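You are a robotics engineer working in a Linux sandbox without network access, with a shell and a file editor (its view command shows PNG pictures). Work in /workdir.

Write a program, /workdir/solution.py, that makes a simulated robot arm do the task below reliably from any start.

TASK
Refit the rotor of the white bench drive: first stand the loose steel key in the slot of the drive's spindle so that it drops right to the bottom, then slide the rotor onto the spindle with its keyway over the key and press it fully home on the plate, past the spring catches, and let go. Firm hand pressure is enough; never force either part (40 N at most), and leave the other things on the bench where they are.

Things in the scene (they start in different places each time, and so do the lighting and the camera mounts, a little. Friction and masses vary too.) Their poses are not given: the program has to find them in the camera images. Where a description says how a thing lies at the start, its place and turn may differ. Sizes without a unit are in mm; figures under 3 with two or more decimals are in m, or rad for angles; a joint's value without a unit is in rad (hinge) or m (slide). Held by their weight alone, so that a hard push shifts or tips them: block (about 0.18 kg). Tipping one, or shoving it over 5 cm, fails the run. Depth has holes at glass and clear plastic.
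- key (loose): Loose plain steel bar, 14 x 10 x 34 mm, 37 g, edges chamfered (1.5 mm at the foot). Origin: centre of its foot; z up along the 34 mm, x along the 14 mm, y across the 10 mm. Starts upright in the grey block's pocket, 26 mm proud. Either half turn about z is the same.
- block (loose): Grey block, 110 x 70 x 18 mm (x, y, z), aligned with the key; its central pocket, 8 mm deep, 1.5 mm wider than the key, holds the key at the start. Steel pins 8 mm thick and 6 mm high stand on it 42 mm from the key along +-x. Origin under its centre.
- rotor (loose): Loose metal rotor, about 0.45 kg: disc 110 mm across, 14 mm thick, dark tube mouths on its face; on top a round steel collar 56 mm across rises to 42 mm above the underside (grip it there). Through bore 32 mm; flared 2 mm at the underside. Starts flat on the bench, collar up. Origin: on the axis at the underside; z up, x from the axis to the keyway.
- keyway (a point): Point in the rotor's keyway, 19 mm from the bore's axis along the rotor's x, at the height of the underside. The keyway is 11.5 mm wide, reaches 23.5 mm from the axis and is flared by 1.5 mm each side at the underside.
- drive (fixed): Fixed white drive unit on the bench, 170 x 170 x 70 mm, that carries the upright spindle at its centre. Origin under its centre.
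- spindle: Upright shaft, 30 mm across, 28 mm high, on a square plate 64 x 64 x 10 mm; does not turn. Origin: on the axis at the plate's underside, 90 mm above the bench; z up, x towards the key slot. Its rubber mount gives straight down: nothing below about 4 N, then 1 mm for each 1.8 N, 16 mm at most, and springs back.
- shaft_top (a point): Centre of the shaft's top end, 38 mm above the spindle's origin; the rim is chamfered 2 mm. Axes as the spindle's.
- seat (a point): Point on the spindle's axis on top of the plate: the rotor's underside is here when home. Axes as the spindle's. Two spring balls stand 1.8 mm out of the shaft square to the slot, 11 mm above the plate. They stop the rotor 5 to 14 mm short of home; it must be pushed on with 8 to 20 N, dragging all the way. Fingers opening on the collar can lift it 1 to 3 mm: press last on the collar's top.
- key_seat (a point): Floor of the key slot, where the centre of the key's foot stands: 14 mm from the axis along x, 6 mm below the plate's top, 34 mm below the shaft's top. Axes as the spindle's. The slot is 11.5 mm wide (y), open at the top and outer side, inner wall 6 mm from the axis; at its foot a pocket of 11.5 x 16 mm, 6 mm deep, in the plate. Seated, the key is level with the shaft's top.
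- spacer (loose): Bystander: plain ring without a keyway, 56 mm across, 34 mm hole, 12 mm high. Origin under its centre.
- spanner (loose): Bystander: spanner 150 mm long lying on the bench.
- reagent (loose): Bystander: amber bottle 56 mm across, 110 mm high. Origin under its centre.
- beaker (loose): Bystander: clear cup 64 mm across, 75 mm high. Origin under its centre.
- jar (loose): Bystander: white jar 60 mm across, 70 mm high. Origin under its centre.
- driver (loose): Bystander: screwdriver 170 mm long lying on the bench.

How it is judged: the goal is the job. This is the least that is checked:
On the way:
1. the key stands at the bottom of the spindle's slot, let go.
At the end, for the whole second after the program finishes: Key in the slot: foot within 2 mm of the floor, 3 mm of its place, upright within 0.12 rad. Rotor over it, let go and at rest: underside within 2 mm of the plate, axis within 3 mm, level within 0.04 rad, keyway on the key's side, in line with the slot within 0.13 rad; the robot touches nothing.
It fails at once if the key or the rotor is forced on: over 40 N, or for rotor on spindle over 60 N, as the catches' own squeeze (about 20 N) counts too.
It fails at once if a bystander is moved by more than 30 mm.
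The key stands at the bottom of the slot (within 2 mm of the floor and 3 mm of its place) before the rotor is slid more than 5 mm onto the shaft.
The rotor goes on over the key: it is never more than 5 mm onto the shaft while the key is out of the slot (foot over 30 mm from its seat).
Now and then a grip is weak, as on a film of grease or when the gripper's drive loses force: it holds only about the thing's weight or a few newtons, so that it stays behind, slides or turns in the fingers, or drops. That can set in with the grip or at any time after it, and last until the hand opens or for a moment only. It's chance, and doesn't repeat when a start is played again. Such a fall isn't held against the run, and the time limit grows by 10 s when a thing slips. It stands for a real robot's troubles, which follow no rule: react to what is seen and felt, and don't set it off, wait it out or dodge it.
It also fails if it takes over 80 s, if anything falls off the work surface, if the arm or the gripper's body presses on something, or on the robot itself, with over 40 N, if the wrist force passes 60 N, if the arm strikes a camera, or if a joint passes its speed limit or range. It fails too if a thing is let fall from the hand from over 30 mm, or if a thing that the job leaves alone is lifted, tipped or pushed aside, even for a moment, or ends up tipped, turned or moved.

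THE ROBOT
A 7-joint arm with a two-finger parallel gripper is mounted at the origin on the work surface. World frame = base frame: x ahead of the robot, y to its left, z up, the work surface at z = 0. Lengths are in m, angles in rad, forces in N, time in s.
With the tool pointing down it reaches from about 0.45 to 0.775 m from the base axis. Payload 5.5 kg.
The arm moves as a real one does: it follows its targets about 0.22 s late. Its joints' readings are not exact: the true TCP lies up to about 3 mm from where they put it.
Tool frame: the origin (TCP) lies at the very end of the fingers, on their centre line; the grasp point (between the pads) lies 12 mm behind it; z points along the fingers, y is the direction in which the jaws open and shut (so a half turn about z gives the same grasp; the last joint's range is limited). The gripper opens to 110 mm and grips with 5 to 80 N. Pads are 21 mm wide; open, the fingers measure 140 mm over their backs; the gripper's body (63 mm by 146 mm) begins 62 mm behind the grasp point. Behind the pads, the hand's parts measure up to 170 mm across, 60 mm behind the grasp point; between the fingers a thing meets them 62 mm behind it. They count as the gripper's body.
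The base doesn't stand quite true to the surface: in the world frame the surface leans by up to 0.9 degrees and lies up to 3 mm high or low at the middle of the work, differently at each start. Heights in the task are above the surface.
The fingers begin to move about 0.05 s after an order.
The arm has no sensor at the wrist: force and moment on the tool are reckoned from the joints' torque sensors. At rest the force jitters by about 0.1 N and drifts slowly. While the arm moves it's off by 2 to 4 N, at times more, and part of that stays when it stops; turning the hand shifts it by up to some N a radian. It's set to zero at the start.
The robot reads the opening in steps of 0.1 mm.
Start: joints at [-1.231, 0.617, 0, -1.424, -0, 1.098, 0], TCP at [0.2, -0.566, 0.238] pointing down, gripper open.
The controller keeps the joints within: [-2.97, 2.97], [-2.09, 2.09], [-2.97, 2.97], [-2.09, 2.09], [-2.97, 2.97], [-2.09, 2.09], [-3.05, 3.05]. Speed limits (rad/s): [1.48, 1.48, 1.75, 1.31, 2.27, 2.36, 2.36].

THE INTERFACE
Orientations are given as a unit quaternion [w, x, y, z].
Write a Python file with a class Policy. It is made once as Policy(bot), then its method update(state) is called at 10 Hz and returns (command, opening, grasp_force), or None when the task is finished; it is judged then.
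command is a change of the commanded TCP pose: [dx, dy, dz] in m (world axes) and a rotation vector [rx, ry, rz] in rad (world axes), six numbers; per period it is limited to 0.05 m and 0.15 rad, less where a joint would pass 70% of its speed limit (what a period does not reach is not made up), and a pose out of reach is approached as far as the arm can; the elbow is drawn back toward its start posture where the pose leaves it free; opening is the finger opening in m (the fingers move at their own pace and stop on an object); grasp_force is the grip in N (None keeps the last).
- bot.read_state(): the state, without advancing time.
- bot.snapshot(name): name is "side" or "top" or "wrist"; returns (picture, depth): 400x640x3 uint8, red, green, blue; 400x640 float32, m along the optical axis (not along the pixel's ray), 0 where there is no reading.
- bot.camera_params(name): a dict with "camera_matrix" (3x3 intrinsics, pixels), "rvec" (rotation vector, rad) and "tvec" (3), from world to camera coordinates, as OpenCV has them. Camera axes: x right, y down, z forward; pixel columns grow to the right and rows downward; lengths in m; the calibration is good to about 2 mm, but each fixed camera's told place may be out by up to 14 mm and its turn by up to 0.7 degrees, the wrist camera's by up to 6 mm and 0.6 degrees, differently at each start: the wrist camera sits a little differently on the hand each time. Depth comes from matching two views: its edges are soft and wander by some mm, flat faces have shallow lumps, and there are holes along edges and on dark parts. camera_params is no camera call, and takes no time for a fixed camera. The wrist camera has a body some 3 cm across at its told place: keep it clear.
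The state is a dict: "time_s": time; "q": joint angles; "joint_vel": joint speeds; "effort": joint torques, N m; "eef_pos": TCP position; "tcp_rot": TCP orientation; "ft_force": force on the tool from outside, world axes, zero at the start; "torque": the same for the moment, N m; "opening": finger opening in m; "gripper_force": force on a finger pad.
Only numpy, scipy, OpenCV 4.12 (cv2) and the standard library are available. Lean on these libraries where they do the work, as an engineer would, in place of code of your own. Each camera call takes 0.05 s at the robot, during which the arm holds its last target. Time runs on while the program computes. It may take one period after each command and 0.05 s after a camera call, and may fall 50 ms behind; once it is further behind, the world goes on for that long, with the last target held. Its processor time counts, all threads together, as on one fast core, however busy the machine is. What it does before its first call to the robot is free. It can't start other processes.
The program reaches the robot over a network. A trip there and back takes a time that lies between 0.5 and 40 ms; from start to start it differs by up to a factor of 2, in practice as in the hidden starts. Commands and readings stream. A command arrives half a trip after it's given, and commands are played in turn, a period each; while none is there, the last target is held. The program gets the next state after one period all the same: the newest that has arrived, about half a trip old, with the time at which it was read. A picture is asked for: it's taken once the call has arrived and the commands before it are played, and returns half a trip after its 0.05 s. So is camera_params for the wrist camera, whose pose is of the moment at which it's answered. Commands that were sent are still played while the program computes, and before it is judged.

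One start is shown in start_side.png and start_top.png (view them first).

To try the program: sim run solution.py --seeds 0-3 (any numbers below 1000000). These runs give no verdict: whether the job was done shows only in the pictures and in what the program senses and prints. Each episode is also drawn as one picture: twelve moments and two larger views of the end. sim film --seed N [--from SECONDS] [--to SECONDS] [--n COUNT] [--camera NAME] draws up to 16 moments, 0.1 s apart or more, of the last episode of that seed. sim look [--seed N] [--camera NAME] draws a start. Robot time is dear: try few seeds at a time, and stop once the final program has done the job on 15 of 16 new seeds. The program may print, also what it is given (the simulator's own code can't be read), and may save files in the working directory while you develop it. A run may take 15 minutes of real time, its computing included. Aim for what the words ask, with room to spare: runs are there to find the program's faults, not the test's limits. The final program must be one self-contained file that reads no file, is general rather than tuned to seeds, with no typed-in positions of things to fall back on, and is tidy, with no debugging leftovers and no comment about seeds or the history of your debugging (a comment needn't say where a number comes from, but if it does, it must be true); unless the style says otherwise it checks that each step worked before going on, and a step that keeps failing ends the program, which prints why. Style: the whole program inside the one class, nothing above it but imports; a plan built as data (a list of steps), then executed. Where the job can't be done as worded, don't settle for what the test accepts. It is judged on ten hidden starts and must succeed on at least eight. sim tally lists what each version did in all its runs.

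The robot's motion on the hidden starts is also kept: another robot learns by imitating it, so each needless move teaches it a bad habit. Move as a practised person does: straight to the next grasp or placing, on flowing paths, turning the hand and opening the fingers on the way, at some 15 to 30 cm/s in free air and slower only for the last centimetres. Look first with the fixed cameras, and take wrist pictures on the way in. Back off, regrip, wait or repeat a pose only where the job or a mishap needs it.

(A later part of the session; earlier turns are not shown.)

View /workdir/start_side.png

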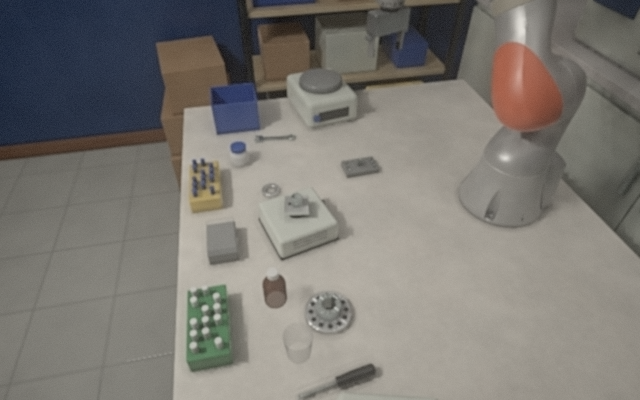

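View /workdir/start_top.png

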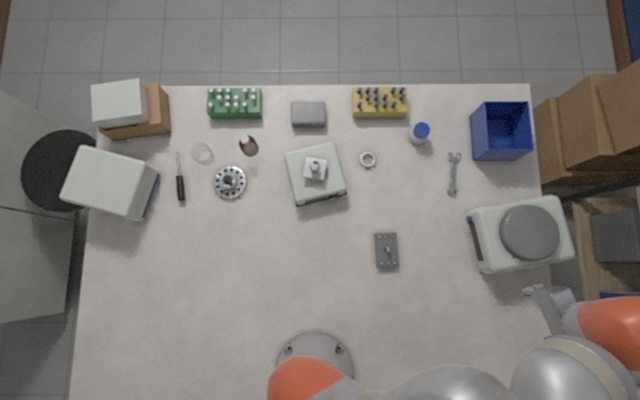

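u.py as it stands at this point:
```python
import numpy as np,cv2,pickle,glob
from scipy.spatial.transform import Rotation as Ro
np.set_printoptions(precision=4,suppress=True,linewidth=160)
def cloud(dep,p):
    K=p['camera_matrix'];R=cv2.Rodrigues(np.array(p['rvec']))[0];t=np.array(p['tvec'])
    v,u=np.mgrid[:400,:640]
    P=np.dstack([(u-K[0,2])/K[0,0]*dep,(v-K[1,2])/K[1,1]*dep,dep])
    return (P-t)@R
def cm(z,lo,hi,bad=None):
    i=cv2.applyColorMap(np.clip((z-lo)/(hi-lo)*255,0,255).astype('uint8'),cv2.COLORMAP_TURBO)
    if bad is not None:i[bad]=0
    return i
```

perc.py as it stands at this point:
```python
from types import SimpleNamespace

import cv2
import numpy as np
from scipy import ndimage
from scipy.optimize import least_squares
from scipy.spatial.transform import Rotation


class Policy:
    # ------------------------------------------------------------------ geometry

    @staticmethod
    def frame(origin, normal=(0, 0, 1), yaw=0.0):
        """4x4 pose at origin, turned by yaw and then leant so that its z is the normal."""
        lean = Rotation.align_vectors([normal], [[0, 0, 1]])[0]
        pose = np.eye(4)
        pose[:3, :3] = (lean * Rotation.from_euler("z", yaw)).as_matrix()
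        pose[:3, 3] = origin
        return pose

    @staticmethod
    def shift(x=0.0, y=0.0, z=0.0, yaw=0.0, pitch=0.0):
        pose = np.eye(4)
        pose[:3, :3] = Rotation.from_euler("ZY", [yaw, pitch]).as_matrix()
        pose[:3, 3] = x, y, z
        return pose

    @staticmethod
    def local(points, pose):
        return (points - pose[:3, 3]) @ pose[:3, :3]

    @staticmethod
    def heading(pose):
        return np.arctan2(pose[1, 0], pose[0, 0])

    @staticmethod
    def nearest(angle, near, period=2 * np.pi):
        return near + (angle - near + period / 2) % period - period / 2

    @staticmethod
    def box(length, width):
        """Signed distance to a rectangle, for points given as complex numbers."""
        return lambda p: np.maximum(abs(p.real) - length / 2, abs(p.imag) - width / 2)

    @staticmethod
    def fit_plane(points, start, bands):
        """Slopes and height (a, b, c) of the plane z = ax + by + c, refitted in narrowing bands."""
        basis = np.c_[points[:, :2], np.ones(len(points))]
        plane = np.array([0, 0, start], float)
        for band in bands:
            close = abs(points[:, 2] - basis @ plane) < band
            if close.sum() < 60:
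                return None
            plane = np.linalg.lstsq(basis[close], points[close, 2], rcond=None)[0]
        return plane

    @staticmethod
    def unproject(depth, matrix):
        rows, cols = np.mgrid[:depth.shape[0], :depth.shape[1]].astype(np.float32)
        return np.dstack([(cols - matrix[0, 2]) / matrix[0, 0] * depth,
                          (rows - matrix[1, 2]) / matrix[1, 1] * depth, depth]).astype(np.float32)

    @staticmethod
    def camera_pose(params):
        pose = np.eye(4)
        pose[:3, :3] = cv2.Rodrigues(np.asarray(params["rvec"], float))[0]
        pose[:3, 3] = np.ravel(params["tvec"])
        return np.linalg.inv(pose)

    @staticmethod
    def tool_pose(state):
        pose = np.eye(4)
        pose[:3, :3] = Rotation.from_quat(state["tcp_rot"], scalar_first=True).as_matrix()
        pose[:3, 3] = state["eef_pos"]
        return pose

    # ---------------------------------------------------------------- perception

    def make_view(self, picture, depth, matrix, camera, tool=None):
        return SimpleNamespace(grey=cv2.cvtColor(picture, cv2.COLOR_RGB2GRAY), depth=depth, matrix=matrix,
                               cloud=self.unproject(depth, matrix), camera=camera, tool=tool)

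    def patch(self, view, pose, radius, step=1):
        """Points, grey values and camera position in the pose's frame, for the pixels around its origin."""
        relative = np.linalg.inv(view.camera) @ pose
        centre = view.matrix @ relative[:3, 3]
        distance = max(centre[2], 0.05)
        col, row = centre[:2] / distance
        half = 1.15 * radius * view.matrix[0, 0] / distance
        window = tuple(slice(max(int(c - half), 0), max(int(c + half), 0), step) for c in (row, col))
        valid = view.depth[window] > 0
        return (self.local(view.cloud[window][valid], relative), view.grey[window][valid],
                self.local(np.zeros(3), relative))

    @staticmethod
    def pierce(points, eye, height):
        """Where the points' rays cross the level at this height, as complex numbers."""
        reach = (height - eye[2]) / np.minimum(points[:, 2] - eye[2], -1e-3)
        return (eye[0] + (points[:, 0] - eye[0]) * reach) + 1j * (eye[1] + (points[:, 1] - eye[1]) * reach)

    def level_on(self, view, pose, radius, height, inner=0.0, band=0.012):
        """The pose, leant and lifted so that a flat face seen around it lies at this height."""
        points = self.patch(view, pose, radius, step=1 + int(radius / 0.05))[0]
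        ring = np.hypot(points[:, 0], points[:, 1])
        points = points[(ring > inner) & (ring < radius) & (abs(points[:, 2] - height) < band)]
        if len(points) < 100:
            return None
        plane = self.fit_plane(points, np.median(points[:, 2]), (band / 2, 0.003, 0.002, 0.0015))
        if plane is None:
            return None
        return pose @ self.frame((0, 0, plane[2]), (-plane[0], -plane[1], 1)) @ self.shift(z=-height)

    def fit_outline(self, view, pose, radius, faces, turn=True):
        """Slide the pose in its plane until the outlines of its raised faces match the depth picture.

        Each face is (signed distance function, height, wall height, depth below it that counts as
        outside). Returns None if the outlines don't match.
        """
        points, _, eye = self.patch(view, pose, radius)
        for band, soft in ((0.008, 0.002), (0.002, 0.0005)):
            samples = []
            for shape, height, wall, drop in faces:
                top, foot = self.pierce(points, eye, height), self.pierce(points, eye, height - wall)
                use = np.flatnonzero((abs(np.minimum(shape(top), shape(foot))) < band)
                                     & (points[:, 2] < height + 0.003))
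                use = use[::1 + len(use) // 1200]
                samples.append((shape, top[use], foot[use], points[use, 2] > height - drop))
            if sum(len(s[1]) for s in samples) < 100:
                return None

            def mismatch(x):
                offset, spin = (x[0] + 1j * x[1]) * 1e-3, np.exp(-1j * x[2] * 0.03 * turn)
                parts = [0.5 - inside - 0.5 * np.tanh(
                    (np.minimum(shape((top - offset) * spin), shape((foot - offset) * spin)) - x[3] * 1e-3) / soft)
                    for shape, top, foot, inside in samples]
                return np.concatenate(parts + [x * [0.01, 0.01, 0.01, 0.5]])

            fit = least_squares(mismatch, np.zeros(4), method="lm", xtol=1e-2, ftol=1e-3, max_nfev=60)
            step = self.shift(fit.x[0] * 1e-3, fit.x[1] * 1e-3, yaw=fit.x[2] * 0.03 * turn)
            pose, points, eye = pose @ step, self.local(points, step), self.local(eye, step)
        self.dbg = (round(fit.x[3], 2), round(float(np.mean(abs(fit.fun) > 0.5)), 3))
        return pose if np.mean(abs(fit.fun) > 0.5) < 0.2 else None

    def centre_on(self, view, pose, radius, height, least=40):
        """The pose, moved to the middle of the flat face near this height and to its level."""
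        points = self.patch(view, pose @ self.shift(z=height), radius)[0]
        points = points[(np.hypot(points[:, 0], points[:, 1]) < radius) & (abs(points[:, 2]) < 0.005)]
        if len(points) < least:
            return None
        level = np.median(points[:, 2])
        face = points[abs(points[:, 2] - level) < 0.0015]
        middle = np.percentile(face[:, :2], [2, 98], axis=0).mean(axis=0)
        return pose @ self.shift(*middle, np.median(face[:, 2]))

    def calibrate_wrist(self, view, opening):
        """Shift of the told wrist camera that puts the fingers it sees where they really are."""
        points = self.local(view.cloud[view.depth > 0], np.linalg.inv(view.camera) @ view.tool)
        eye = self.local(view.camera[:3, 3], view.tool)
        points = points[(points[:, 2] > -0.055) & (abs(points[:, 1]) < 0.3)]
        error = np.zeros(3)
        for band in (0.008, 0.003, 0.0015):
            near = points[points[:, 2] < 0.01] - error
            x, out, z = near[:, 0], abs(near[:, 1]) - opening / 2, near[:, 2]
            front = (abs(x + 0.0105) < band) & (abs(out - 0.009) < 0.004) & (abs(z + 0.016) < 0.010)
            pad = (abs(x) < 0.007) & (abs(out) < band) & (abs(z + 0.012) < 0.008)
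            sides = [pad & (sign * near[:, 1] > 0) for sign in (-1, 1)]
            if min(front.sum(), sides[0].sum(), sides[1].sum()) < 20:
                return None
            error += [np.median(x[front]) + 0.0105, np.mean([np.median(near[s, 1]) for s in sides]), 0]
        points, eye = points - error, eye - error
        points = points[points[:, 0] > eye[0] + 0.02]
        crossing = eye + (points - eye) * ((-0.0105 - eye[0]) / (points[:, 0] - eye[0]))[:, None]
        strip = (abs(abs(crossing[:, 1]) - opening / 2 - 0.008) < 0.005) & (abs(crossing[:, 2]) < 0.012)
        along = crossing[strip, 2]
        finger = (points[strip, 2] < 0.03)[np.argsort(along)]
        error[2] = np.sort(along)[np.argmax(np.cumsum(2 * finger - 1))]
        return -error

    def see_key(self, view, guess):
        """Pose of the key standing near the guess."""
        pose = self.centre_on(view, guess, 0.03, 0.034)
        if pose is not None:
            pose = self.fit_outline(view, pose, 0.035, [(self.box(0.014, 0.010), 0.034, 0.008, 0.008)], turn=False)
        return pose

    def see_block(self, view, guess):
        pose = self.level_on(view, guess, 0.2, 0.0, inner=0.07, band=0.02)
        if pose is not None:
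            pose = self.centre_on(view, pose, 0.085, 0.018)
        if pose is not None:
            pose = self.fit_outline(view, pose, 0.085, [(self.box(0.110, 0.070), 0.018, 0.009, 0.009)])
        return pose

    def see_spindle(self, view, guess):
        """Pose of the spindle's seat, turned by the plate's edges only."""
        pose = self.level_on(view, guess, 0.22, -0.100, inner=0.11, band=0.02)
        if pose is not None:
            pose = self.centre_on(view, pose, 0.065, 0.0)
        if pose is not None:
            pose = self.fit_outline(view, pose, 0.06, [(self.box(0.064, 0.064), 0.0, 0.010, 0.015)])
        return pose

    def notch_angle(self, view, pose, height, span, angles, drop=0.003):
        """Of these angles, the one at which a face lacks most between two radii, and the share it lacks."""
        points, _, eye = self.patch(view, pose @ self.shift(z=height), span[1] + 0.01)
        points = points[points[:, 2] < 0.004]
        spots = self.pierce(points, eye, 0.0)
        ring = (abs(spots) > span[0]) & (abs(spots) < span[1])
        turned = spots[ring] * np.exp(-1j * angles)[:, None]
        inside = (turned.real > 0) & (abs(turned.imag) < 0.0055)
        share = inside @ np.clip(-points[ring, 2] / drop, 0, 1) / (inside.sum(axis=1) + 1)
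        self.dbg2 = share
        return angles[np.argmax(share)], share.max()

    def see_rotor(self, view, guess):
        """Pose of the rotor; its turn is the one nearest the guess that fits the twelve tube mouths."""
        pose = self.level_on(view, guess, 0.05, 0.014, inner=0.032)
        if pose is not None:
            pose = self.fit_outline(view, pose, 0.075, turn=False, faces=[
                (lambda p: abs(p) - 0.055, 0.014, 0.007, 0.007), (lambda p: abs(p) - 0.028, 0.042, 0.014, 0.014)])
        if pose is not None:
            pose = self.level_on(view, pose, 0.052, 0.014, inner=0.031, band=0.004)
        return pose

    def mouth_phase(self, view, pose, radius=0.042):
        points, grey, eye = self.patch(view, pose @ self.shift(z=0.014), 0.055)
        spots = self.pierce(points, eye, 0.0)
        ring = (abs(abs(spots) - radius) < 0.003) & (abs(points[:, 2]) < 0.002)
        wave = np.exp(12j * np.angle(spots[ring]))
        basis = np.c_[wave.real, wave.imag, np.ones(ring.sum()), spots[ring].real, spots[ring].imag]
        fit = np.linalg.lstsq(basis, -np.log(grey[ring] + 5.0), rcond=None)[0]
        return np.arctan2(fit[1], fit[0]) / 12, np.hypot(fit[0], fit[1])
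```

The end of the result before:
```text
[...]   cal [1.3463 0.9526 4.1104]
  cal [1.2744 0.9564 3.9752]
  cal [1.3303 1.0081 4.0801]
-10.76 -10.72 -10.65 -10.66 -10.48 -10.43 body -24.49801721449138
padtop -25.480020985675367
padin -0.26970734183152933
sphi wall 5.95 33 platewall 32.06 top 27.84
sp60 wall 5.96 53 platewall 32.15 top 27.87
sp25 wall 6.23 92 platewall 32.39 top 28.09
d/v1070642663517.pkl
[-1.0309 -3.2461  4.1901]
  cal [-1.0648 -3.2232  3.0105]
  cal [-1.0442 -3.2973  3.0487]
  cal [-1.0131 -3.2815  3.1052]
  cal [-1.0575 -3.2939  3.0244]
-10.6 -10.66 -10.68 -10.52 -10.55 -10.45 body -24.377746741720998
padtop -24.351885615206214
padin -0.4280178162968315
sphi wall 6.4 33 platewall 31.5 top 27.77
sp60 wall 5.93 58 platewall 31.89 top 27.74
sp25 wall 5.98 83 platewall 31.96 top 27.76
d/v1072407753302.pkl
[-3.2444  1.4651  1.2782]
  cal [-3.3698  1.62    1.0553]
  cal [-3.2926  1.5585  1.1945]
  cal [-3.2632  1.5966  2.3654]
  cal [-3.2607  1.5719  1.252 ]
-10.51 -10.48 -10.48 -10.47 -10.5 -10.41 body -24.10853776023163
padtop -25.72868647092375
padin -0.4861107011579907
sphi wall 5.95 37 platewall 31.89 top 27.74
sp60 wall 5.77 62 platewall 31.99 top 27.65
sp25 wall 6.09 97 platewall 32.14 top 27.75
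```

```bash
cd /workdir; cat > solution.py <<'E'
from types import SimpleNamespace

import cv2
import numpy as np
from scipy import ndimage
from scipy.optimize import least_squares
from scipy.spatial.transform import Rotation


class Policy:
    """Stands the key in the spindle's slot, slides the rotor on over it and presses it home.

    Poses are 4x4 matrices. The "hand" frame is the tool frame turned half about x, so that its z
    points up like that of the parts. The spindle's pose is kept at its seat. Steps are generators
    that yield once per control period and raise RuntimeError when a check fails.
    """

    # Each step, with the steps that are run in its place when it fails.
    PLAN = [
        {"step": "survey", "on_failure": ["survey"]},
        {"step": "pick_key", "on_failure": ["find_key", "pick_key"]},
        {"step": "seat_key", "on_failure": ["find_key", "pick_key", "seat_key"]},
        {"step": "pick_rotor", "on_failure": ["find_rotor", "pick_rotor"]},
        {"step": "slide_rotor", "on_failure": ["find_rotor", "pick_rotor", "slide_rotor"]},
        {"step": "press_rotor", "on_failure": ["press_rotor"]},
    ]
    MAX_FAILURES = 3

    PERIOD = 0.1
    KEY_LENGTH, KEY_GRIP_DEPTH, KEY_FORCE = 0.034, 0.008, 25.0
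    SHAFT_TOP, KEY_SEAT = 0.028, (0.014, 0.0, -0.006)
    DISC_TOP, COLLAR_TOP, COLLAR_GRIP, ROTOR_FORCE = 0.014, 0.042, 0.021, 38.0
    FINGER_FRONT, PAD_LENGTH = -0.0112, 0.0245
    CELL, MAP_CORNER, MAP_SIZE = 0.005, (-0.1, -0.9), (220, 360)

    def __init__(self, bot):
        self.bot = bot
        self.state = None
        self.forces = []
        self.target = None
        self.path = np.zeros((0, 6))
        self.opening, self.grip_force = 0.11, self.KEY_FORCE
        self.held = None
        self.script = self.execute()

    def update(self, state):
        self.state = state
        self.hand = self.hand_pose(state)
        self.forces = self.forces[-3:] + [np.array(state["ft_force"])]
        if self.target is None:
            self.target = self.coordinates(self.hand)
        if next(self.script, "end") == "end":
            return None
        before = self.pose_at(self.target)
        if len(self.path):
            self.target, self.path = self.path[0], self.path[1:]
        after = self.pose_at(self.target)
        turn = Rotation.from_matrix(after[:3, :3] @ before[:3, :3].T).as_rotvec()
        return np.r_[after[:3, 3] - before[:3, 3], turn], self.opening, self.grip_force

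    def execute(self):
        remedies = {entry["step"]: entry["on_failure"] for entry in self.PLAN}
        queue = [entry["step"] for entry in self.PLAN]
        failures = []
        while queue:
            step = queue.pop(0)
            try:
                yield from getattr(self, step)()
            except RuntimeError as trouble:
                failures.append(step)
                self.halt()
                print(f"{self.state['time_s']:.1f} s: {step} failed: {trouble}")
                if failures.count(step) > self.MAX_FAILURES:
                    print(f"Giving up: {step} keeps failing.")
                    return
                queue = remedies.get(step, [step]) + queue
        print(f"{self.state['time_s']:.1f} s: the rotor is home over the key.")

    @staticmethod
    def require(condition, trouble):
        if not condition:
            raise RuntimeError(trouble)

    # --------------------------------------------------------------------- steps

    def survey(self):
        """Find the three parts roughly with the top camera; calibrate the wrist camera on the fingers."""
        yield from ()
        view = self.fixed_view("top")
        things = self.find_things(view)
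        for name in ("block", "spindle", "rotor"):
            self.require(name in things, f"the {name} isn't seen")
        self.block, self.spindle, self.rotor = things["block"], things["spindle"], things["rotor"]
        self.key = self.block @ self.shift(z=0.010)
        params = self.bot.camera_params("wrist")
        self.wrist_matrix = np.asarray(params["camera_matrix"])
        self.mount = np.linalg.inv(self.hand) @ self.camera_pose(params)
        self.mount[:3, 3] -= self.mount_error(self.wrist_view(), self.state["opening"])

    def pick_key(self):
        def grasp(lift=0.0):
            return self.facing(self.key @ self.shift(z=self.KEY_LENGTH - self.KEY_GRIP_DEPTH + lift))

        self.opening = 0.034
        self.travel(grasp(0.022))
        yield from self.come_within(0.11, across=0.04)
        if self.block is not None:
            block = self.see_block(self.wrist_view(), self.block)
            self.require(block is not None, "the block isn't where it was seen")
            self.register(block[:3, 3] - self.block[:3, 3])
            self.key, self.block = block @ self.shift(z=0.010), None
            self.steer(grasp(0.022))
        yield from self.come_within(0.022, across=0.004)
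        key = self.see_key(self.wrist_view(), self.key)
        self.require(key is not None, "the key isn't where it was seen")
        self.key = key
        self.steer(grasp(), speed=0.07)
        yield from self.come_within(0.001)
        yield from self.close_on(self.key, 0.010, self.KEY_FORCE)

    def seat_key(self):
        def over_slot(lift):
            seat = self.facing(self.spindle @ self.shift(*self.KEY_SEAT), self.held.pose)
            return seat @ self.shift(z=lift) @ np.linalg.inv(self.held.pose)

        hover = self.KEY_LENGTH + 0.012
        self.travel(over_slot(hover), hang=self.KEY_LENGTH - self.KEY_GRIP_DEPTH)
        for distance, across in ((0.08, 0.04), (0.010, 0.002)):
            yield from self.come_within(distance, across)
            view = self.wrist_view()
            self.held.pose = self.see_held_key(view)
            self.spindle = self.see_spindle(view, self.spindle)
            self.steer(over_slot(hover))
        clearance = self.local(over_slot(0.0)[:3, 3], self.spindle)[2] - self.SHAFT_TOP
        short = yield from self.feel_down(over_slot(max(0.001 - clearance, 0.0)), speed=0.04, limit=7.0)
        self.require(short < 0.004, "the key catches on the spindle")
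        yield from self.let_go(0.028)
        view = self.wrist_view()
        self.key = self.spindle @ self.shift(*self.KEY_SEAT)
        self.require(self.key_is_seated(view), "the key didn't drop to the slot's floor")

    def pick_rotor(self):
        def grasp(lift=0.0):
            return self.rotor @ self.shift(z=self.COLLAR_GRIP + lift, yaw=yaw - self.heading(self.rotor))

        yaw = self.rotor_grasp_yaw()
        self.travel(grasp(0.04))
        yield from self.pause(3)
        self.opening = 0.082
        yield from self.come_within(0.12, across=0.05)
        self.rotor = self.see_resting_rotor(self.wrist_view(), self.rotor)
        yaw = self.rotor_grasp_yaw(keep=yaw)
        self.steer(grasp(0.04))
        yield from self.come_within(0.025, across=0.005)
        self.rotor = self.see_resting_rotor(self.wrist_view(), self.rotor)
        self.steer(grasp(), speed=0.09)
        yield from self.come_within(0.001)
        yield from self.close_on(self.rotor, 0.056, self.ROTOR_FORCE)

    def slide_rotor(self):
        def over_seat(lift):
            return self.spindle @ self.shift(z=lift) @ np.linalg.inv(self.held.pose)

        hover = self.SHAFT_TOP + 0.012
        self.travel(over_seat(hover), hang=self.COLLAR_GRIP)
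        yield from self.come_within(0.012, across=0.003)
        self.held.pose = self.see_held_rotor(self.wrist_view())
        self.steer(over_seat(hover))
        short = yield from self.feel_down(over_seat(0.005), speed=0.035, limit=9.0)
        self.require(short < 0.011, "the rotor catches on the shaft's top")
        yield from self.let_go(0.070)

    def press_rotor(self):
        """Press the collar's top with the fingertips until the mount has given as far as 23 N take it."""
        def on_collar(lift):
            return self.spindle @ self.shift(z=self.COLLAR_TOP + lift, yaw=yaw - self.heading(self.spindle))

        yaw = self.heading(self.hand)
        rotor = self.see_rotor(self.wrist_view(), self.hand @ np.linalg.inv(self.hand) @ self.spindle @ self.shift(z=0.009))
        self.require(rotor is not None, "the rotor isn't seen on the spindle")
        gap = self.local(rotor[:3, 3], self.spindle)[2]
        self.steer(on_collar(gap + 0.006), speed=0.1)
        yield from self.come_within(0.003)
        self.opening = 0.031
        yield from self.pause(1)
        yield from self.feel_down(on_collar(-0.013), speed=0.03, limit=27.0, give=False)
        self.steer(on_collar(0.045), speed=0.12)
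        yield from self.come_within(0.002)
        rotor = self.see_rotor(self.wrist_view(), self.spindle)
        self.require(rotor is not None, "the rotor isn't seen on the spindle")
        gap = self.local(rotor[:3, 3], self.spindle)[2]
        self.require(gap < 0.0012, f"the rotor stands {gap * 1000:.1f} mm short of home")

    def find_key(self):
        yield from self.pause(5)
        self.require(False, "todo")

    def find_rotor(self):
        yield from self.pause(5)
        self.require(False, "todo")

    # ------------------------------------------------------------------ gripping

    def close_on(self, pose, width, force):
        self.opening, self.grip_force = 0.0, force
        for _ in range(12):
            before = self.state["opening"]
            yield
            if self.state["gripper_force"] > force / 2 and before - self.state["opening"] < 0.002:
                break
        self.require(abs(self.state["opening"] - width) < 0.002, "the fingers didn't close on the part")
        self.held = SimpleNamespace(width=width, pose=np.linalg.inv(self.hand) @ pose)
        self.held.pose[1, 3] = 0.0

    def let_go(self, opening):
        self.held, self.opening = None, opening
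        for _ in range(10):
            yield
            if self.state["opening"] > opening - 0.002:
                break

    def facing(self, pose, held=np.eye(4)):
        """The pose or its half turn, whichever leaves the last joint nearer the middle of its range."""
        yaw = self.heading(pose) - self.heading(held) - np.arctan2(pose[1, 3], pose[0, 3])
        return pose if np.cos(yaw) < 0 else pose @ self.shift(yaw=np.pi)

    def rotor_grasp_yaw(self, keep=None):
        """Hand yaw on the round collar that needs little turning, clears the neighbours and leaves the
        last joint room to bring the keyway to the slot."""
        bearing, spindle_bearing = (np.arctan2(p[1, 3], p[0, 3]) for p in (self.rotor, self.spindle))
        twists = np.linspace(-2.2, 2.2, 45)
        yaws = np.pi + bearing + twists
        turn = self.nearest(self.heading(self.spindle) - self.heading(self.rotor), 0.0)
        placed = yaws + turn - np.pi - spindle_bearing
        now = self.target[3] - self.target[1] + bearing if keep is None else keep
        outline = np.array([x + 1j * y for x in (-0.035, 0.0, 0.035) for y in (-0.085, -0.06, 0.06, 0.085)])
        spots = self.rotor[0, 3] + 1j * self.rotor[1, 3] + np.exp(1j * yaws)[:, None] * np.r_[outline, -0.095]
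        room = self.COLLAR_GRIP + np.r_[np.full(len(outline), 0.060), 0.105]
        crowded = [(self.map_height(self.spread(reach), spots) > room).any(axis=1) for reach in (0.01, 0.03)]
        cost = abs(yaws - now) + 3 * np.maximum(abs(placed) - 2.0, 0) + 10 * crowded[0] + 2 * crowded[1]
        return yaws[np.argmin(cost)]

    # -------------------------------------------------------------------- motion

    def coordinates(self, pose):
        """Radius, bearing, height, yaw and the two components of lean: the space in which moves are made."""
        x, y, z = pose[:3, 3]
        lean = Rotation.align_vectors([pose[:3, 2]], [[0, 0, 1]])[0]
        bearing = np.arctan2(y, x)
        yaw = self.nearest(self.heading(lean.inv().as_matrix() @ pose[:3, :3]), bearing + np.pi)
        return np.r_[np.hypot(x, y), bearing, z, yaw, lean.as_rotvec()[:2]]

    def pose_at(self, place):
        pose = self.shift(place[0] * np.cos(place[1]), place[0] * np.sin(place[1]), place[2], yaw=place[3])
        pose[:3, :3] = Rotation.from_rotvec([place[4], place[5], 0]).as_matrix() @ pose[:3, :3]
        return pose

    def goal(self):
        return self.path[-1] if len(self.path) else self.target

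    def stroke(self, change, speed, ramp=4):
        """Share of a change that is done after each period: smooth ramps, within the joints' speeds."""
        length = np.linalg.norm(change[:3] * [1, self.target[0], 1])
        cruise = max(length / speed, abs(change[0]) / 0.16, abs(change[3] - change[1]) / 1.3,
                     abs(change[3]) / 1.3, np.hypot(*change[4:]) / 0.6) / self.PERIOD
        ramp = min(ramp, int(cruise) + 2)
        rate = np.convolve(np.ones(max(int(np.ceil(cruise)), 1)), np.hanning(ramp + 2)[1:-1])
        return np.cumsum(rate) / rate.sum()

    def overlay(self, change, share, delay=0):
        """Add a stroke to the motion under way."""
        count = max(len(self.path), delay + len(share))
        path = np.vstack([self.path, np.tile(self.goal(), (count - len(self.path), 1))])
        self.path = path + np.outer(np.r_[np.zeros(delay), share, np.ones(count - delay - len(share))], change)

    def steer(self, pose, speed=0.15):
        change = self.coordinates(pose) - self.goal()
        self.overlay(change, self.stroke(change, speed, ramp=3))

    def travel(self, pose, hang=0.0):
        """Rise, cross and come down to a pose, the three strokes overlapping as far as the clutter allows."""
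        start, end = self.goal(), self.coordinates(pose)
        across, up = (end - start) * [1, 1, 0, 1, 1, 1], np.eye(6)[2]
        share = self.stroke(across, 0.28, ramp=6)
        route = start + np.outer(share, across)
        spots = route[:, 0] * np.exp(1j * route[:, 1])
        floor = np.maximum(self.spread(0.07) + hang, self.spread(0.105) - 0.06) + 0.022
        floor = self.map_height(floor, spots)
        leaving, arriving = abs(spots - start[0] * np.exp(1j * start[1])), abs(spots - spots[-1])
        floor = np.minimum(floor, np.minimum(start[2] + 6 * np.maximum(leaving - 0.001, 0),
                                             end[2] + 3 * np.maximum(arriving - 0.002, 0)))
        top = max(floor.max(), start[2], end[2])
        rise, fall = self.stroke(up * (top - start[2]), 0.2), self.stroke(up * (top - end[2]), 0.18, ramp=5)
        ticks = np.arange(len(share))
        wait = int(max(np.searchsorted(start[2] + rise * (top - start[2]), floor - 1e-6) - ticks))
        late = int(max(ticks - np.searchsorted(fall * (top - end[2]), top - floor + 1e-6) + 1))
        wait = max(wait, 0)
        self.overlay(up * (top - start[2]), rise)
        self.overlay(across, share, wait)
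        self.overlay(up * (end[2] - top), fall, max(wait + late, 0))

    def halt(self):
        """Bring the motion under way to a smooth stop."""
        steps = np.diff(np.vstack([self.target, self.path[:3]]), axis=0)
        self.path = self.target + np.cumsum(steps * np.array([[0.7], [0.4], [0.15]])[:len(steps)], axis=0)

    def pause(self, periods=1):
        for _ in range(periods):
            yield
            if self.held and self.state["opening"] < self.held.width - 0.003:
                self.held = None
                raise RuntimeError("the part slipped out of the fingers")

    def come_within(self, distance, across=np.inf):
        """Let the motion run until the hand is this near its goal, in all and sideways."""
        goal = self.pose_at(self.goal())
        for _ in range(len(self.path) + 10):
            offset = self.local(self.hand[:3, 3], goal)
            turn = Rotation.from_matrix(goal[:3, :3].T @ self.hand[:3, :3]).magnitude()
            if np.linalg.norm(offset) < distance and np.hypot(*offset[:2]) < across and turn < 0.02 + 4 * distance:
                return
            yield from self.pause()
        self.target = self.coordinates(self.hand)
        raise RuntimeError("the hand doesn't reach its goal")

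    def feel_down(self, pose, speed, limit, give=True):
        """Go down to a pose, giving way to side forces, or until pushed back with the limit.

        Returns how far short of the pose the hand stopped.
        """
        change = self.coordinates(pose) - self.goal()
        self.overlay(change, self.stroke(change, speed, ramp=2), delay=max(len(self.path) - 2, 0))
        yield from self.pause(2)
        rest = np.mean(self.forces[-3:], axis=0)
        for _ in range(len(self.path) + 6):
            force = self.forces[-1] - rest
            short = self.local(self.hand[:3, 3], pose)[2]
            if force[2] > limit:
                self.path = (self.target + np.eye(6)[2] * (self.hand[2, 3] - self.target[2]))[None]
                yield from self.pause()
                break
            if short < 0.0005:
                break
            side = np.hypot(*force[:2])
            if give and side > 4.0:
                nudge = np.r_[force[:2] / side * min((side - 3.0) * 4e-5, 4e-4), 0]
                self.overlay(self.coordinates(self.shift(*nudge) @ pose) - self.coordinates(pose), np.ones(1))
            yield from self.pause()
        return short

    # ------------------------------------------------------------------ geometry

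    @staticmethod
    def frame(origin, normal=(0, 0, 1), yaw=0.0):
        """Pose at the origin, turned by yaw and then leant so that its z is the normal."""
        lean = Rotation.align_vectors([normal], [[0, 0, 1]])[0]
        pose = np.eye(4)
        pose[:3, :3] = (lean * Rotation.from_euler("z", yaw)).as_matrix()
        pose[:3, 3] = origin
        return pose

    @staticmethod
    def shift(x=0.0, y=0.0, z=0.0, yaw=0.0, pitch=0.0):
        pose = np.eye(4)
        pose[:3, :3] = Rotation.from_euler("ZY", [yaw, pitch]).as_matrix()
        pose[:3, 3] = x, y, z
        return pose

    @staticmethod
    def local(points, pose):
        return (points - pose[:3, 3]) @ pose[:3, :3]

    @staticmethod
    def heading(pose):
        return np.arctan2(pose[1, 0], pose[0, 0])

    @staticmethod
    def nearest(angle, near, period=2 * np.pi):
        return near + (angle - near + period / 2) % period - period / 2

    @staticmethod
    def box(length, width):
        """Signed distance to a rectangle, for points given as complex numbers."""
        return lambda p: np.maximum(abs(p.real) - length / 2, abs(p.imag) - width / 2)

    @staticmethod
    def pierce(points, eye, height):
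        """Where the points' rays cross the level at this height, as complex numbers."""
        reach = (height - eye[2]) / np.minimum(points[:, 2] - eye[2], -1e-3)
        return (eye[0] + (points[:, 0] - eye[0]) * reach) + 1j * (eye[1] + (points[:, 1] - eye[1]) * reach)

    @staticmethod
    def camera_pose(params):
        pose = np.eye(4)
        pose[:3, :3] = cv2.Rodrigues(np.asarray(params["rvec"], float))[0]
        pose[:3, 3] = np.ravel(params["tvec"])
        return np.linalg.inv(pose)

    @staticmethod
    def hand_pose(state):
        pose = np.eye(4)
        pose[:3, :3] = Rotation.from_quat(state["tcp_rot"], scalar_first=True).as_matrix() * [1, -1, -1]
        pose[:3, 3] = state["eef_pos"]
        return pose

    # ------------------------------------------------------------------ pictures

    @staticmethod
    def make_view(picture, depth, matrix, camera, hand=None):
        rows, cols = np.ogrid[:depth.shape[0], :depth.shape[1]]
        cloud = np.dstack([(cols - matrix[0, 2]) / matrix[0, 0] * depth,
                           (rows - matrix[1, 2]) / matrix[1, 1] * depth, depth])
        return SimpleNamespace(grey=cv2.cvtColor(picture, cv2.COLOR_RGB2GRAY), depth=depth, cloud=cloud,
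                               matrix=matrix, camera=camera, hand=hand)

    def fixed_view(self, name):
        params = self.bot.camera_params(name)
        return self.make_view(*self.bot.snapshot(name), np.asarray(params["camera_matrix"]),
                              self.camera_pose(params))

    def wrist_view(self):
        """A wrist picture, with the hand's pose interpolated to the start of the camera call."""
        before = self.bot.read_state()
        picture, depth = self.bot.snapshot("wrist")
        after = self.bot.read_state()
        share = 1 - 0.05 / max(after["time_s"] - before["time_s"], 0.05)
        first, last = (self.coordinates(self.hand_pose(state)) for state in (before, after))
        hand = self.pose_at(first + share * (last - first))
        return self.make_view(picture, depth, self.wrist_matrix, hand @ self.mount, hand)

    def patch(self, view, pose, radius, step=1):
        """Points, grey values and camera position in the pose's frame, for the pixels around its origin."""
        relative = np.linalg.inv(view.camera) @ pose
        centre = view.matrix @ relative[:3, 3]
        distance = max(centre[2], 0.05)
        col, row = centre[:2] / distance
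        half = 1.15 * radius * view.matrix[0, 0] / distance
        window = tuple(slice(max(int(c - half), 0), max(int(c + half), 0), step) for c in (row, col))
        valid = view.depth[window] > 0
        return (self.local(view.cloud[window][valid], relative), view.grey[window][valid],
                self.local(np.zeros(3), relative))

    def mount_error(self, view, opening):
        """How far from their true place the told wrist camera sees the fingers."""
        points = self.patch(view, view.hand, 0.085)[0]
        points = points[(points[:, 2] > -0.01) & (points[:, 2] < 0.045)]
        error = np.zeros(3)
        for band in (0.008, 0.003, 0.0015):
            x, y, z = (points - error).T
            out = abs(y) - opening / 2
            front = (abs(x - self.FINGER_FRONT) < band) & (abs(out - 0.009) < 0.004) & (abs(z - 0.016) < 0.010)
            pads = [(abs(x) < 0.007) & (abs(out) < band) & (abs(z - 0.012) < 0.006) & (sign * y > 0)
                    for sign in (-1, 1)]
            self.require(min(front.sum(), pads[0].sum(), pads[1].sum()) > 15, "the fingers aren't seen")
            error[:2] += np.median(x[front]) - self.FINGER_FRONT, np.mean([np.median(y[pad]) for pad in pads])
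        ledge = (abs(x) < 0.007) & (abs(out - 0.0013) < 0.0007) & (abs(z - self.PAD_LENGTH) < 0.009)
        self.require(ledge.sum() > 15, "the pads' upper ends aren't seen")
        error[2] = np.median(z[ledge]) - self.PAD_LENGTH
        return error

    # ----------------------------------------------------------- the bench's map

    def find_things(self, view):
        """Rough poses of the parts in a fixed camera's view; also maps how high things stand."""
        bench = self.level_on(view, self.shift(x=0.55), 0.35, 0.0, band=0.04)
        self.require(bench is not None, "the bench isn't seen")
        self.bench = bench
        depth = cv2.medianBlur(view.depth, 3)
        seen = self.make_view(np.zeros(depth.shape + (3,), np.uint8), depth, view.matrix, view.camera)
        points = self.local(seen.cloud, np.linalg.inv(view.camera))
        height = np.where(depth > 0, (points - bench[:3, 3]) @ bench[:3, 2], 0.0)
        self.map_heights(view, points, height, depth == 0)
        reach = np.hypot(points[..., 0], points[..., 1])
        labels, _ = ndimage.label((height > 0.008) & (reach > 0.3) & (reach < 0.9) & (points[..., 0] > 0))
        things = {}
        for index, window in enumerate(ndimage.find_objects(labels), 1):
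            mask = labels[window] == index
            if mask.sum() < 300:
                continue
            spots, heights = points[window][mask], height[window][mask]
            level = np.median(heights)
            pose, length, width = self.footprint(spots[abs(heights - level) < 0.006])
            collar, plate = abs(heights - self.COLLAR_TOP) < 0.008, abs(heights - 0.1) < 0.008
            if abs(level - 0.07) < 0.01 and abs(length - 0.17) < 0.03 and width > 0.14 and plate.sum() > 100:
                pose = self.footprint(spots[plate])[0] @ self.shift(z=0.1)
                things["spindle"] = self.turn_to_slot(view, pose, (0.004, 0.015), drop=0.02)
            elif level < 0.025 and abs(length - 0.11) < 0.015 and abs(width - 0.07) < 0.015:
                things["block"] = pose
            elif level < 0.025 and abs(length - 0.11) < 0.02 and width > 0.095 and collar.sum() > 40:
                things["rotor"] = self.turn_to_keyway(view, pose, drop=0.02)
        return things

    def footprint(self, spots):
        """Pose on the bench, length and width of the smallest rectangle around these points."""
        centre, (length, width), angle = cv2.minAreaRect(self.local(spots, self.bench)[:, :2].astype(np.float32))
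        if length < width:
            length, width, angle = width, length, angle + 90
        return self.bench @ self.shift(*centre, yaw=np.radians(angle)), length, width

    def map_heights(self, view, points, height, holes):
        """Grid of the tallest thing in each cell. Large depth holes are taken for bottles."""
        rows, cols = np.nonzero(ndimage.binary_opening(holes, np.ones((5, 5))))
        rays = np.c_[cols, rows, np.ones(len(rows))] @ np.linalg.inv(view.matrix).T @ view.camera[:3, :3].T
        glass = self.pierce(view.camera[:3, 3] + rays, view.camera[:3, 3], 0.05)
        solid = (height > 0.008) & (height < 0.2)
        self.map_corner = complex(*self.MAP_CORNER)
        self.heights = np.zeros(self.MAP_SIZE, np.float32)
        np.maximum.at(self.heights, self.cells(np.r_[points[solid][:, 0] + 1j * points[solid][:, 1], glass]),
                      np.r_[height[solid], np.full(len(glass), 0.11)].astype(np.float32))

    def cells(self, spots):
        grid = (spots - self.map_corner) / self.CELL
        return tuple(np.clip(part.astype(int), 0, size - 1) for part, size in zip((grid.real, grid.imag), self.MAP_SIZE))

    def spread(self, reach):
        size = 2 * round(reach / self.CELL) + 1
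        return cv2.dilate(self.heights, cv2.getStructuringElement(cv2.MORPH_ELLIPSE, (size, size)))

    def map_height(self, grid, spots):
        return grid[self.cells(spots)]

    def register(self, offset):
        """Take out of the top camera's findings the offset that the wrist camera has revealed."""
        self.map_corner += complex(*offset[:2])
        self.bench, self.spindle, self.rotor = (
            self.shift(*offset) @ pose for pose in (self.bench, self.spindle, self.rotor))

    # ------------------------------------------------------------ fitting shapes

    def level_on(self, view, pose, radius, height, inner=0.0, band=0.012):
        """The pose, leant and lifted so that a flat face seen around it lies at this height."""
        points = self.patch(view, pose @ self.shift(z=height), radius, step=1 + int(radius / 0.06))[0]
        ring = np.hypot(points[:, 0], points[:, 1])
        points = points[(ring > inner) & (ring < radius) & (abs(points[:, 2]) < band)]
        if len(points) < 100:
            return None
        basis = np.c_[points[:, :2], np.ones(len(points))]
        plane = np.array([0, 0, np.median(points[:, 2])])
        for tolerance in (band / 2, 0.004, 0.003, 0.002):
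            close = abs(points[:, 2] - basis @ plane) < tolerance
            if close.sum() < 60:
                return None
            plane = np.linalg.lstsq(basis[close], points[close, 2], rcond=None)[0]
        return pose @ self.frame((0, 0, height + plane[2]), (-plane[0], -plane[1], 1)) @ self.shift(z=-height)

    def centre_on(self, view, pose, radius, height, band=0.005):
        """The pose, moved to the middle of the flat face near this height and to its level."""
        if pose is None:
            return None
        points = self.patch(view, pose @ self.shift(z=height), radius)[0]
        points = points[(np.hypot(points[:, 0], points[:, 1]) < radius) & (abs(points[:, 2]) < band)]
        if len(points) < 40:
            return None
        face = points[abs(points[:, 2] - np.percentile(points[:, 2], 60, method="nearest")) < 0.0015]
        return pose @ self.shift(*np.percentile(face[:, :2], [2, 98], axis=0).mean(axis=0), np.median(face[:, 2]))

    def fit_outline(self, view, pose, radius, faces, turn=True):
        """The pose, slid in its plane until the outlines of its raised faces match the depth picture.

        Each face is (signed distance function, height, height of its wall, drop that counts as
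        outside). Returns None if the outlines don't match.
        """
        if pose is None:
            return None
        points, _, eye = self.patch(view, pose, radius)
        for band, soft in ((0.008, 0.002), (0.002, 0.0005)):
            samples = []
            for shape, height, wall, drop in faces:
                top, foot = self.pierce(points, eye, height), self.pierce(points, eye, height - wall)
                use = np.flatnonzero((abs(np.minimum(shape(top), shape(foot))) < band)
                                     & (points[:, 2] < height + 0.003))
                use = use[::1 + len(use) // 1200]
                samples.append((shape, top[use], foot[use], points[use, 2] > height - drop))
            if sum(len(sample[1]) for sample in samples) < 100:
                return None

            def mismatch(x):
                """x: shift in mm, turn in 0.03 rad, and by how many mm the outline seems swollen."""
                offset, spin = complex(x[0], x[1]) * 1e-3, np.exp(-0.03j * x[2] * turn)
                parts = []
                for shape, top, foot, inside in samples:
                    distance = np.minimum(shape((top - offset) * spin), shape((foot - offset) * spin))
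                    parts.append(0.5 - 0.5 * np.tanh((distance - x[3] * 1e-3) / soft) - inside)
                return np.concatenate(parts + [x * [0.01, 0.01, 0.01, 0.5]])

            fit = least_squares(mismatch, np.zeros(4), method="lm", xtol=1e-2, ftol=1e-3, max_nfev=60)
            step = self.shift(fit.x[0] * 1e-3, fit.x[1] * 1e-3, yaw=0.03 * fit.x[2] * turn)
            pose, points, eye = pose @ step, self.local(points, step), self.local(eye, step)
        return pose if np.mean(abs(fit.fun) > 0.5) < 0.25 else None

    def turn_to_notch(self, view, pose, height, span, angles, drop):
        """The pose, turned by the one of these angles at which a face lacks most between two radii."""
        points, _, eye = self.patch(view, pose @ self.shift(z=height), span[1] + 0.01)
        points = points[points[:, 2] < 0.008]
        spots = self.pierce(points, eye, 0.0)
        ring = (abs(spots) > span[0]) & (abs(spots) < span[1])
        turned = spots[ring] * np.exp(-1j * angles)[:, None]
        inside = (turned.real > 0) & (abs(turned.imag) < 0.0055)
        share = inside @ np.clip(-points[ring, 2] / drop, 0, 1) / (inside.sum(axis=1) + 1)
        return pose @ self.shift(yaw=angles[np.argmax(share)])

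    def turn_to_slot(self, view, pose, span=(0.007, 0.012), drop=0.003):
        return self.turn_to_notch(view, pose, self.SHAFT_TOP, span, np.arange(4) * np.pi / 2, drop)

    def turn_to_keyway(self, view, pose, drop=0.003):
        return self.turn_to_notch(view, pose, self.COLLAR_TOP, (0.017, 0.023), np.arange(120) * np.pi / 60, drop)

    def turn_to_mouths(self, view, pose):
        """The rotor's pose, turned a little so that x falls midway between two of its twelve tube mouths."""
        points, grey, eye = self.patch(view, pose @ self.shift(z=self.DISC_TOP), 0.055)
        spots = self.pierce(points, eye, 0.0)
        ring = (abs(abs(spots) - 0.042) < 0.003) & (abs(points[:, 2]) < 0.002)
        wave = np.exp(12j * np.angle(spots[ring]))
        basis = np.c_[wave.real, wave.imag, np.ones(ring.sum()), spots[ring].real, spots[ring].imag]
        fit = np.linalg.lstsq(basis, np.log(grey[ring] + 5.0), rcond=None)[0]
        return pose @ self.shift(yaw=np.arctan2(fit[1], fit[0]) / 12)

    # ---------------------------------------------------------- seeing the parts

    def see_block(self, view, guess):
        pose = self.centre_on(view, self.level_on(view, guess, 0.2, 0.0, inner=0.07, band=0.03), 0.095, 0.018)
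        return self.fit_outline(view, pose, 0.085, [(self.box(0.110, 0.070), 0.018, 0.009, 0.009)])

    def see_key(self, view, guess):
        pose = self.centre_on(view, guess, 0.02, self.KEY_LENGTH)
        return self.fit_outline(view, pose, 0.035, [(self.box(0.014, 0.010), self.KEY_LENGTH, 0.008, 0.008)], False)

    def see_held_key(self, view):
        """The key's pose in the hand, from its top and front faces as seen between the fingers."""
        points = self.patch(view, view.hand, 0.04)[0]
        points = points[(abs(points[:, 1]) < 0.003) & (abs(points[:, 0]) < 0.03) & (abs(points[:, 2] + 0.005) < 0.028)]
        self.require(len(points) > 60, "the key isn't seen in the fingers")
        spots, section = points[:, 0] + 1j * points[:, 2], self.box(0.014, self.KEY_LENGTH)

        def distance(x):
            return 1e3 * section((spots - complex(x[0], x[1]) * 1e-3) * np.exp(0.05j * x[2]))

        middle = self.held.pose @ [0, 0, self.KEY_LENGTH / 2, 1]
        x = [middle[0] * 1e3, middle[2] * 1e3, 0.0]
        for scale in (2.0, 0.5):
            x = least_squares(distance, x, loss="cauchy", f_scale=scale, xtol=1e-3, ftol=1e-4).x
        self.require(np.mean(abs(distance(x)) < 1.0) > 0.6, "the key sits askew in the fingers")
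        return self.shift(x[0] * 1e-3, 0, x[1] * 1e-3, pitch=0.05 * x[2]) @ self.shift(z=-self.KEY_LENGTH / 2)

    def see_spindle(self, view, guess):
        pose = self.centre_on(view, self.level_on(view, guess, 0.22, -0.1, inner=0.11, band=0.02), 0.065, 0.0)
        pose = self.fit_outline(view, pose, 0.06, [(self.box(0.064, 0.064), 0.0, 0.010, 0.015)])
        self.require(pose is not None, "the spindle isn't where it was seen")
        return self.turn_to_slot(view, pose)

    def key_is_seated(self, view):
        """Whether the key's top is level with the shaft's. Also takes the spindle's height anew."""
        x, y, z = self.patch(view, self.spindle, 0.045)[0].T
        plate = (x > 0.018) & (x < 0.029) & (abs(abs(y) - 0.019) < 0.009) & (abs(z) < 0.004)
        top = (abs(x - self.KEY_SEAT[0]) < 0.005) & (abs(y) < 0.003) & (z > 0.015)
        if min(plate.sum(), top.sum()) < 30:
            return False
        self.spindle = self.spindle @ self.shift(z=np.median(z[plate]))
        return abs(np.median(z[top]) - np.median(z[plate]) - self.SHAFT_TOP) < 0.0015

    def see_rotor(self, view, guess):
        """The rotor's pose, keeping the guess's turn."""
        pose = self.fit_outline(view, self.level_on(view, guess, 0.05, self.DISC_TOP, inner=0.032), 0.075, [
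            (lambda p: abs(p) - 0.055, self.DISC_TOP, 0.007, 0.007),
            (lambda p: abs(p) - 0.028, self.COLLAR_TOP, 0.014, 0.014)], turn=False)
        return None if pose is None else self.level_on(view, pose, 0.052, self.DISC_TOP, inner=0.031, band=0.005)

    def see_resting_rotor(self, view, guess):
        pose = self.centre_on(view, guess, 0.05, self.COLLAR_TOP, band=0.012)
        pose = None if pose is None else self.see_rotor(view, pose)
        self.require(pose is not None, "the rotor isn't where it was seen")
        return self.turn_to_mouths(view, self.turn_to_keyway(view, pose))

    def see_held_rotor(self, view):
        """The rotor's pose in the hand."""
        pose = self.see_rotor(view, view.hand @ self.held.pose)
        self.require(pose is not None, "the rotor sits askew in the fingers")
        return np.linalg.inv(view.hand) @ self.turn_to_mouths(view, pose)
E
cat > dbg_tail.py <<'E'

import pickle, time, traceback
_P = Policy
class _Bot:
    def __init__(s,b,o): s.b=b; s.o=o
    def __getattr__(s,n): return getattr(s.b,n)
    def snapshot(s,n):
        r=s.b.snapshot(n); s.o.last=r; return r
class Policy(_P):
    def __init__(s,bot):
        super().__init__(_Bot(bot,s)); s.L=[]; s.V=[]; s.E=[]; s.stepname=''; s.fn='/workdir/r/%d.pkl'%(time.time_ns()//1000%10**11)
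    def ev(s,*a): s.E.append((round(s.state['time_s'],2),)+a)
    def wrist_view(s):
        v=super().wrist_view(); s.V.append(dict(t=s.state['time_s'],step=s.stepname,im=s.last,K=v.matrix,cam=v.camera,hand=v.hand,op=s.state['opening'],S={k:getattr(s,k,None) for k in('key','rotor','spindle','bench','block')},held=None if not s.held else s.held.pose.copy())); return v
    def fixed_view(s,n):
        v=super().fixed_view(n); s.V.append(dict(t=s.state['time_s'],step=n,im=s.last,K=v.matrix,cam=v.camera,hand=None)); return v
    def update(s,st):
        t=time.process_time()
        try: r=super().update(st)
        except Exception: traceback.print_exc(); print(traceback.format_exc()); r=None
        s.L.append(dict(st,tgt=s.pose_at(s.target),step=s.stepname,cpu=time.process_time()-t,cop=s.opening))
        if r is None or (s.stepname in('seat_key','slide_rotor','press_rotor') and False): s.dump()
        return r
    def dump(s):
        pickle.dump((s.L,s.V,s.E),open(s.fn,'wb')); print(s.fn)
def _wrap(n):
    f=getattr(_P,n)
    def g(s,*a,**k):
        s.stepname=n; s.ev(n); return (yield from f(s,*a,**k))
    setattr(Policy,n,g)
for _n in dir(_P):
    if _n in('survey','pick_key','seat_key','pick_rotor','slide_rotor','press_rotor','find_key','find_rotor','stand_key','nudge_key'): _wrap(_n)
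def _wrap2(n):
    f=getattr(_P,n)
    def g(s,*a,**k):
        r=f(s,*a,**k)
        s.ev(n, (np.round(r[:3,3]*1e3,1).tolist(),round(float(np.degrees(s.heading(r))),1),np.round(r[:2,2]*1e3).tolist()) if isinstance(r,np.ndarray) and r.ndim==2 else r); return r
    setattr(Policy,n,g)
for _n in dir(_P):
    if _n.startswith('see_') or _n in('mount_error','key_is_seated','rotor_grasp_yaw','turn_to_keyway'): _wrap2(_n)
E
cat > go.sh <<'E'
#!/bin/bash
cd /workdir; mkdir -p r; cat solution.py dbg_tail.py $2 > dev.py; sim run dev.py --seeds $1
E
chmod +x go.sh
cat > show.py <<'E'
from u import *
import sys
f=sys.argv[1] if '.pkl' in sys.argv[1] else sorted(glob.glob('r/*.pkl'))[int(sys.argv[1])]
L,V,E=pickle.load(open(f,'rb'))
if len(sys.argv)<3:
    for e in E: print(*e)
else:
  for l in L:
    if float(sys.argv[2])<=l['time_s']<=float(sys.argv[3]): print('%.2f'%l['time_s'],l['step'][:7],(l['eef_pos']*1e3).round(1),((l['tgt'][:3,3]-l['eef_pos'])*1e3).round(1),l['ft_force'].round(1),l['torque'].round(2),'%.1f %.1f'%(l['opening']*1e3,l['gripper_force']),'%.2f'%l['cpu'])
E
./go.sh 1; python3 show.py -1
```

```text
seed 1: ran (21.83 s)
  peaks (forces smoothed over 0.04 s; joint_speed as a share of its limit): {'wrist_N': 25.25, 'joint_speed': 0.52}
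  printed:
    20.5 s: the rotor is home over the key.
    /workdir/r/21490870716.pkl
seed 1 drawn, picture: /workdir/pics/film_8_1.png
1 run
0.0 survey
0.0 turn_to_keyway ([396.5, -222.3, -6.4], 78.1, [15.0, -11.0])
0.0 mount_error [ 0.0018 -0.0032  0.0041]
0.0 pick_key
4.32 see_block ([500.1, 245.5, -0.3], 6.4, [16.0, 3.0])
4.32 see_key ([500.4, 245.7, 9.4], 6.4, [16.0, 3.0])
5.63 seat_key
7.03 see_held_key ([-0.2, 0.0, -26.2], 0.0, [-1.0, 0.0])
7.03 see_spindle ([575.0, 44.7, 99.3], 7.3, [17.0, 2.0])
7.4 see_held_key ([-0.5, 0.0, -26.2], 0.0, [4.0, 0.0])
7.4 see_spindle ([574.7, 45.8, 99.6], 7.6, [17.0, 2.0])
9.16 key_is_seated True
9.16 pick_rotor
9.16 rotor_grasp_yaw 2.7001869297952803
11.12 see_rotor ([409.3, -243.1, 1.7], 78.1, [19.0, -1.0])
11.12 turn_to_keyway ([409.3, -243.1, 1.7], 87.1, [19.0, -1.0])
11.12 see_resting_rotor ([409.3, -243.1, 1.7], 89.1, [19.0, -1.0])
11.12 rotor_grasp_yaw 2.705621688340536
11.48 see_rotor ([409.5, -243.6, 1.5], 89.1, [18.0, -2.0])
11.48 turn_to_keyway ([409.5, -243.6, 1.5], 86.1, [18.0, -2.0])
11.48 see_resting_rotor ([409.5, -243.6, 1.5], 89.1, [18.0, -2.0])
12.84 slide_rotor
15.34 see_rotor ([574.7, 43.5, 138.0], 8.1, [18.0, -4.0])
15.34 see_held_rotor ([-0.2, -0.1, -24.3], -66.1, [-6.0, -3.0])
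17.21 press_rotor
17.21 see_rotor ([575.3, 45.5, 100.7], 7.6, [-21.0, -23.0])
20.47 see_rotor ([574.9, 45.7, 99.5], 7.6, [9.0, -2.0])
```

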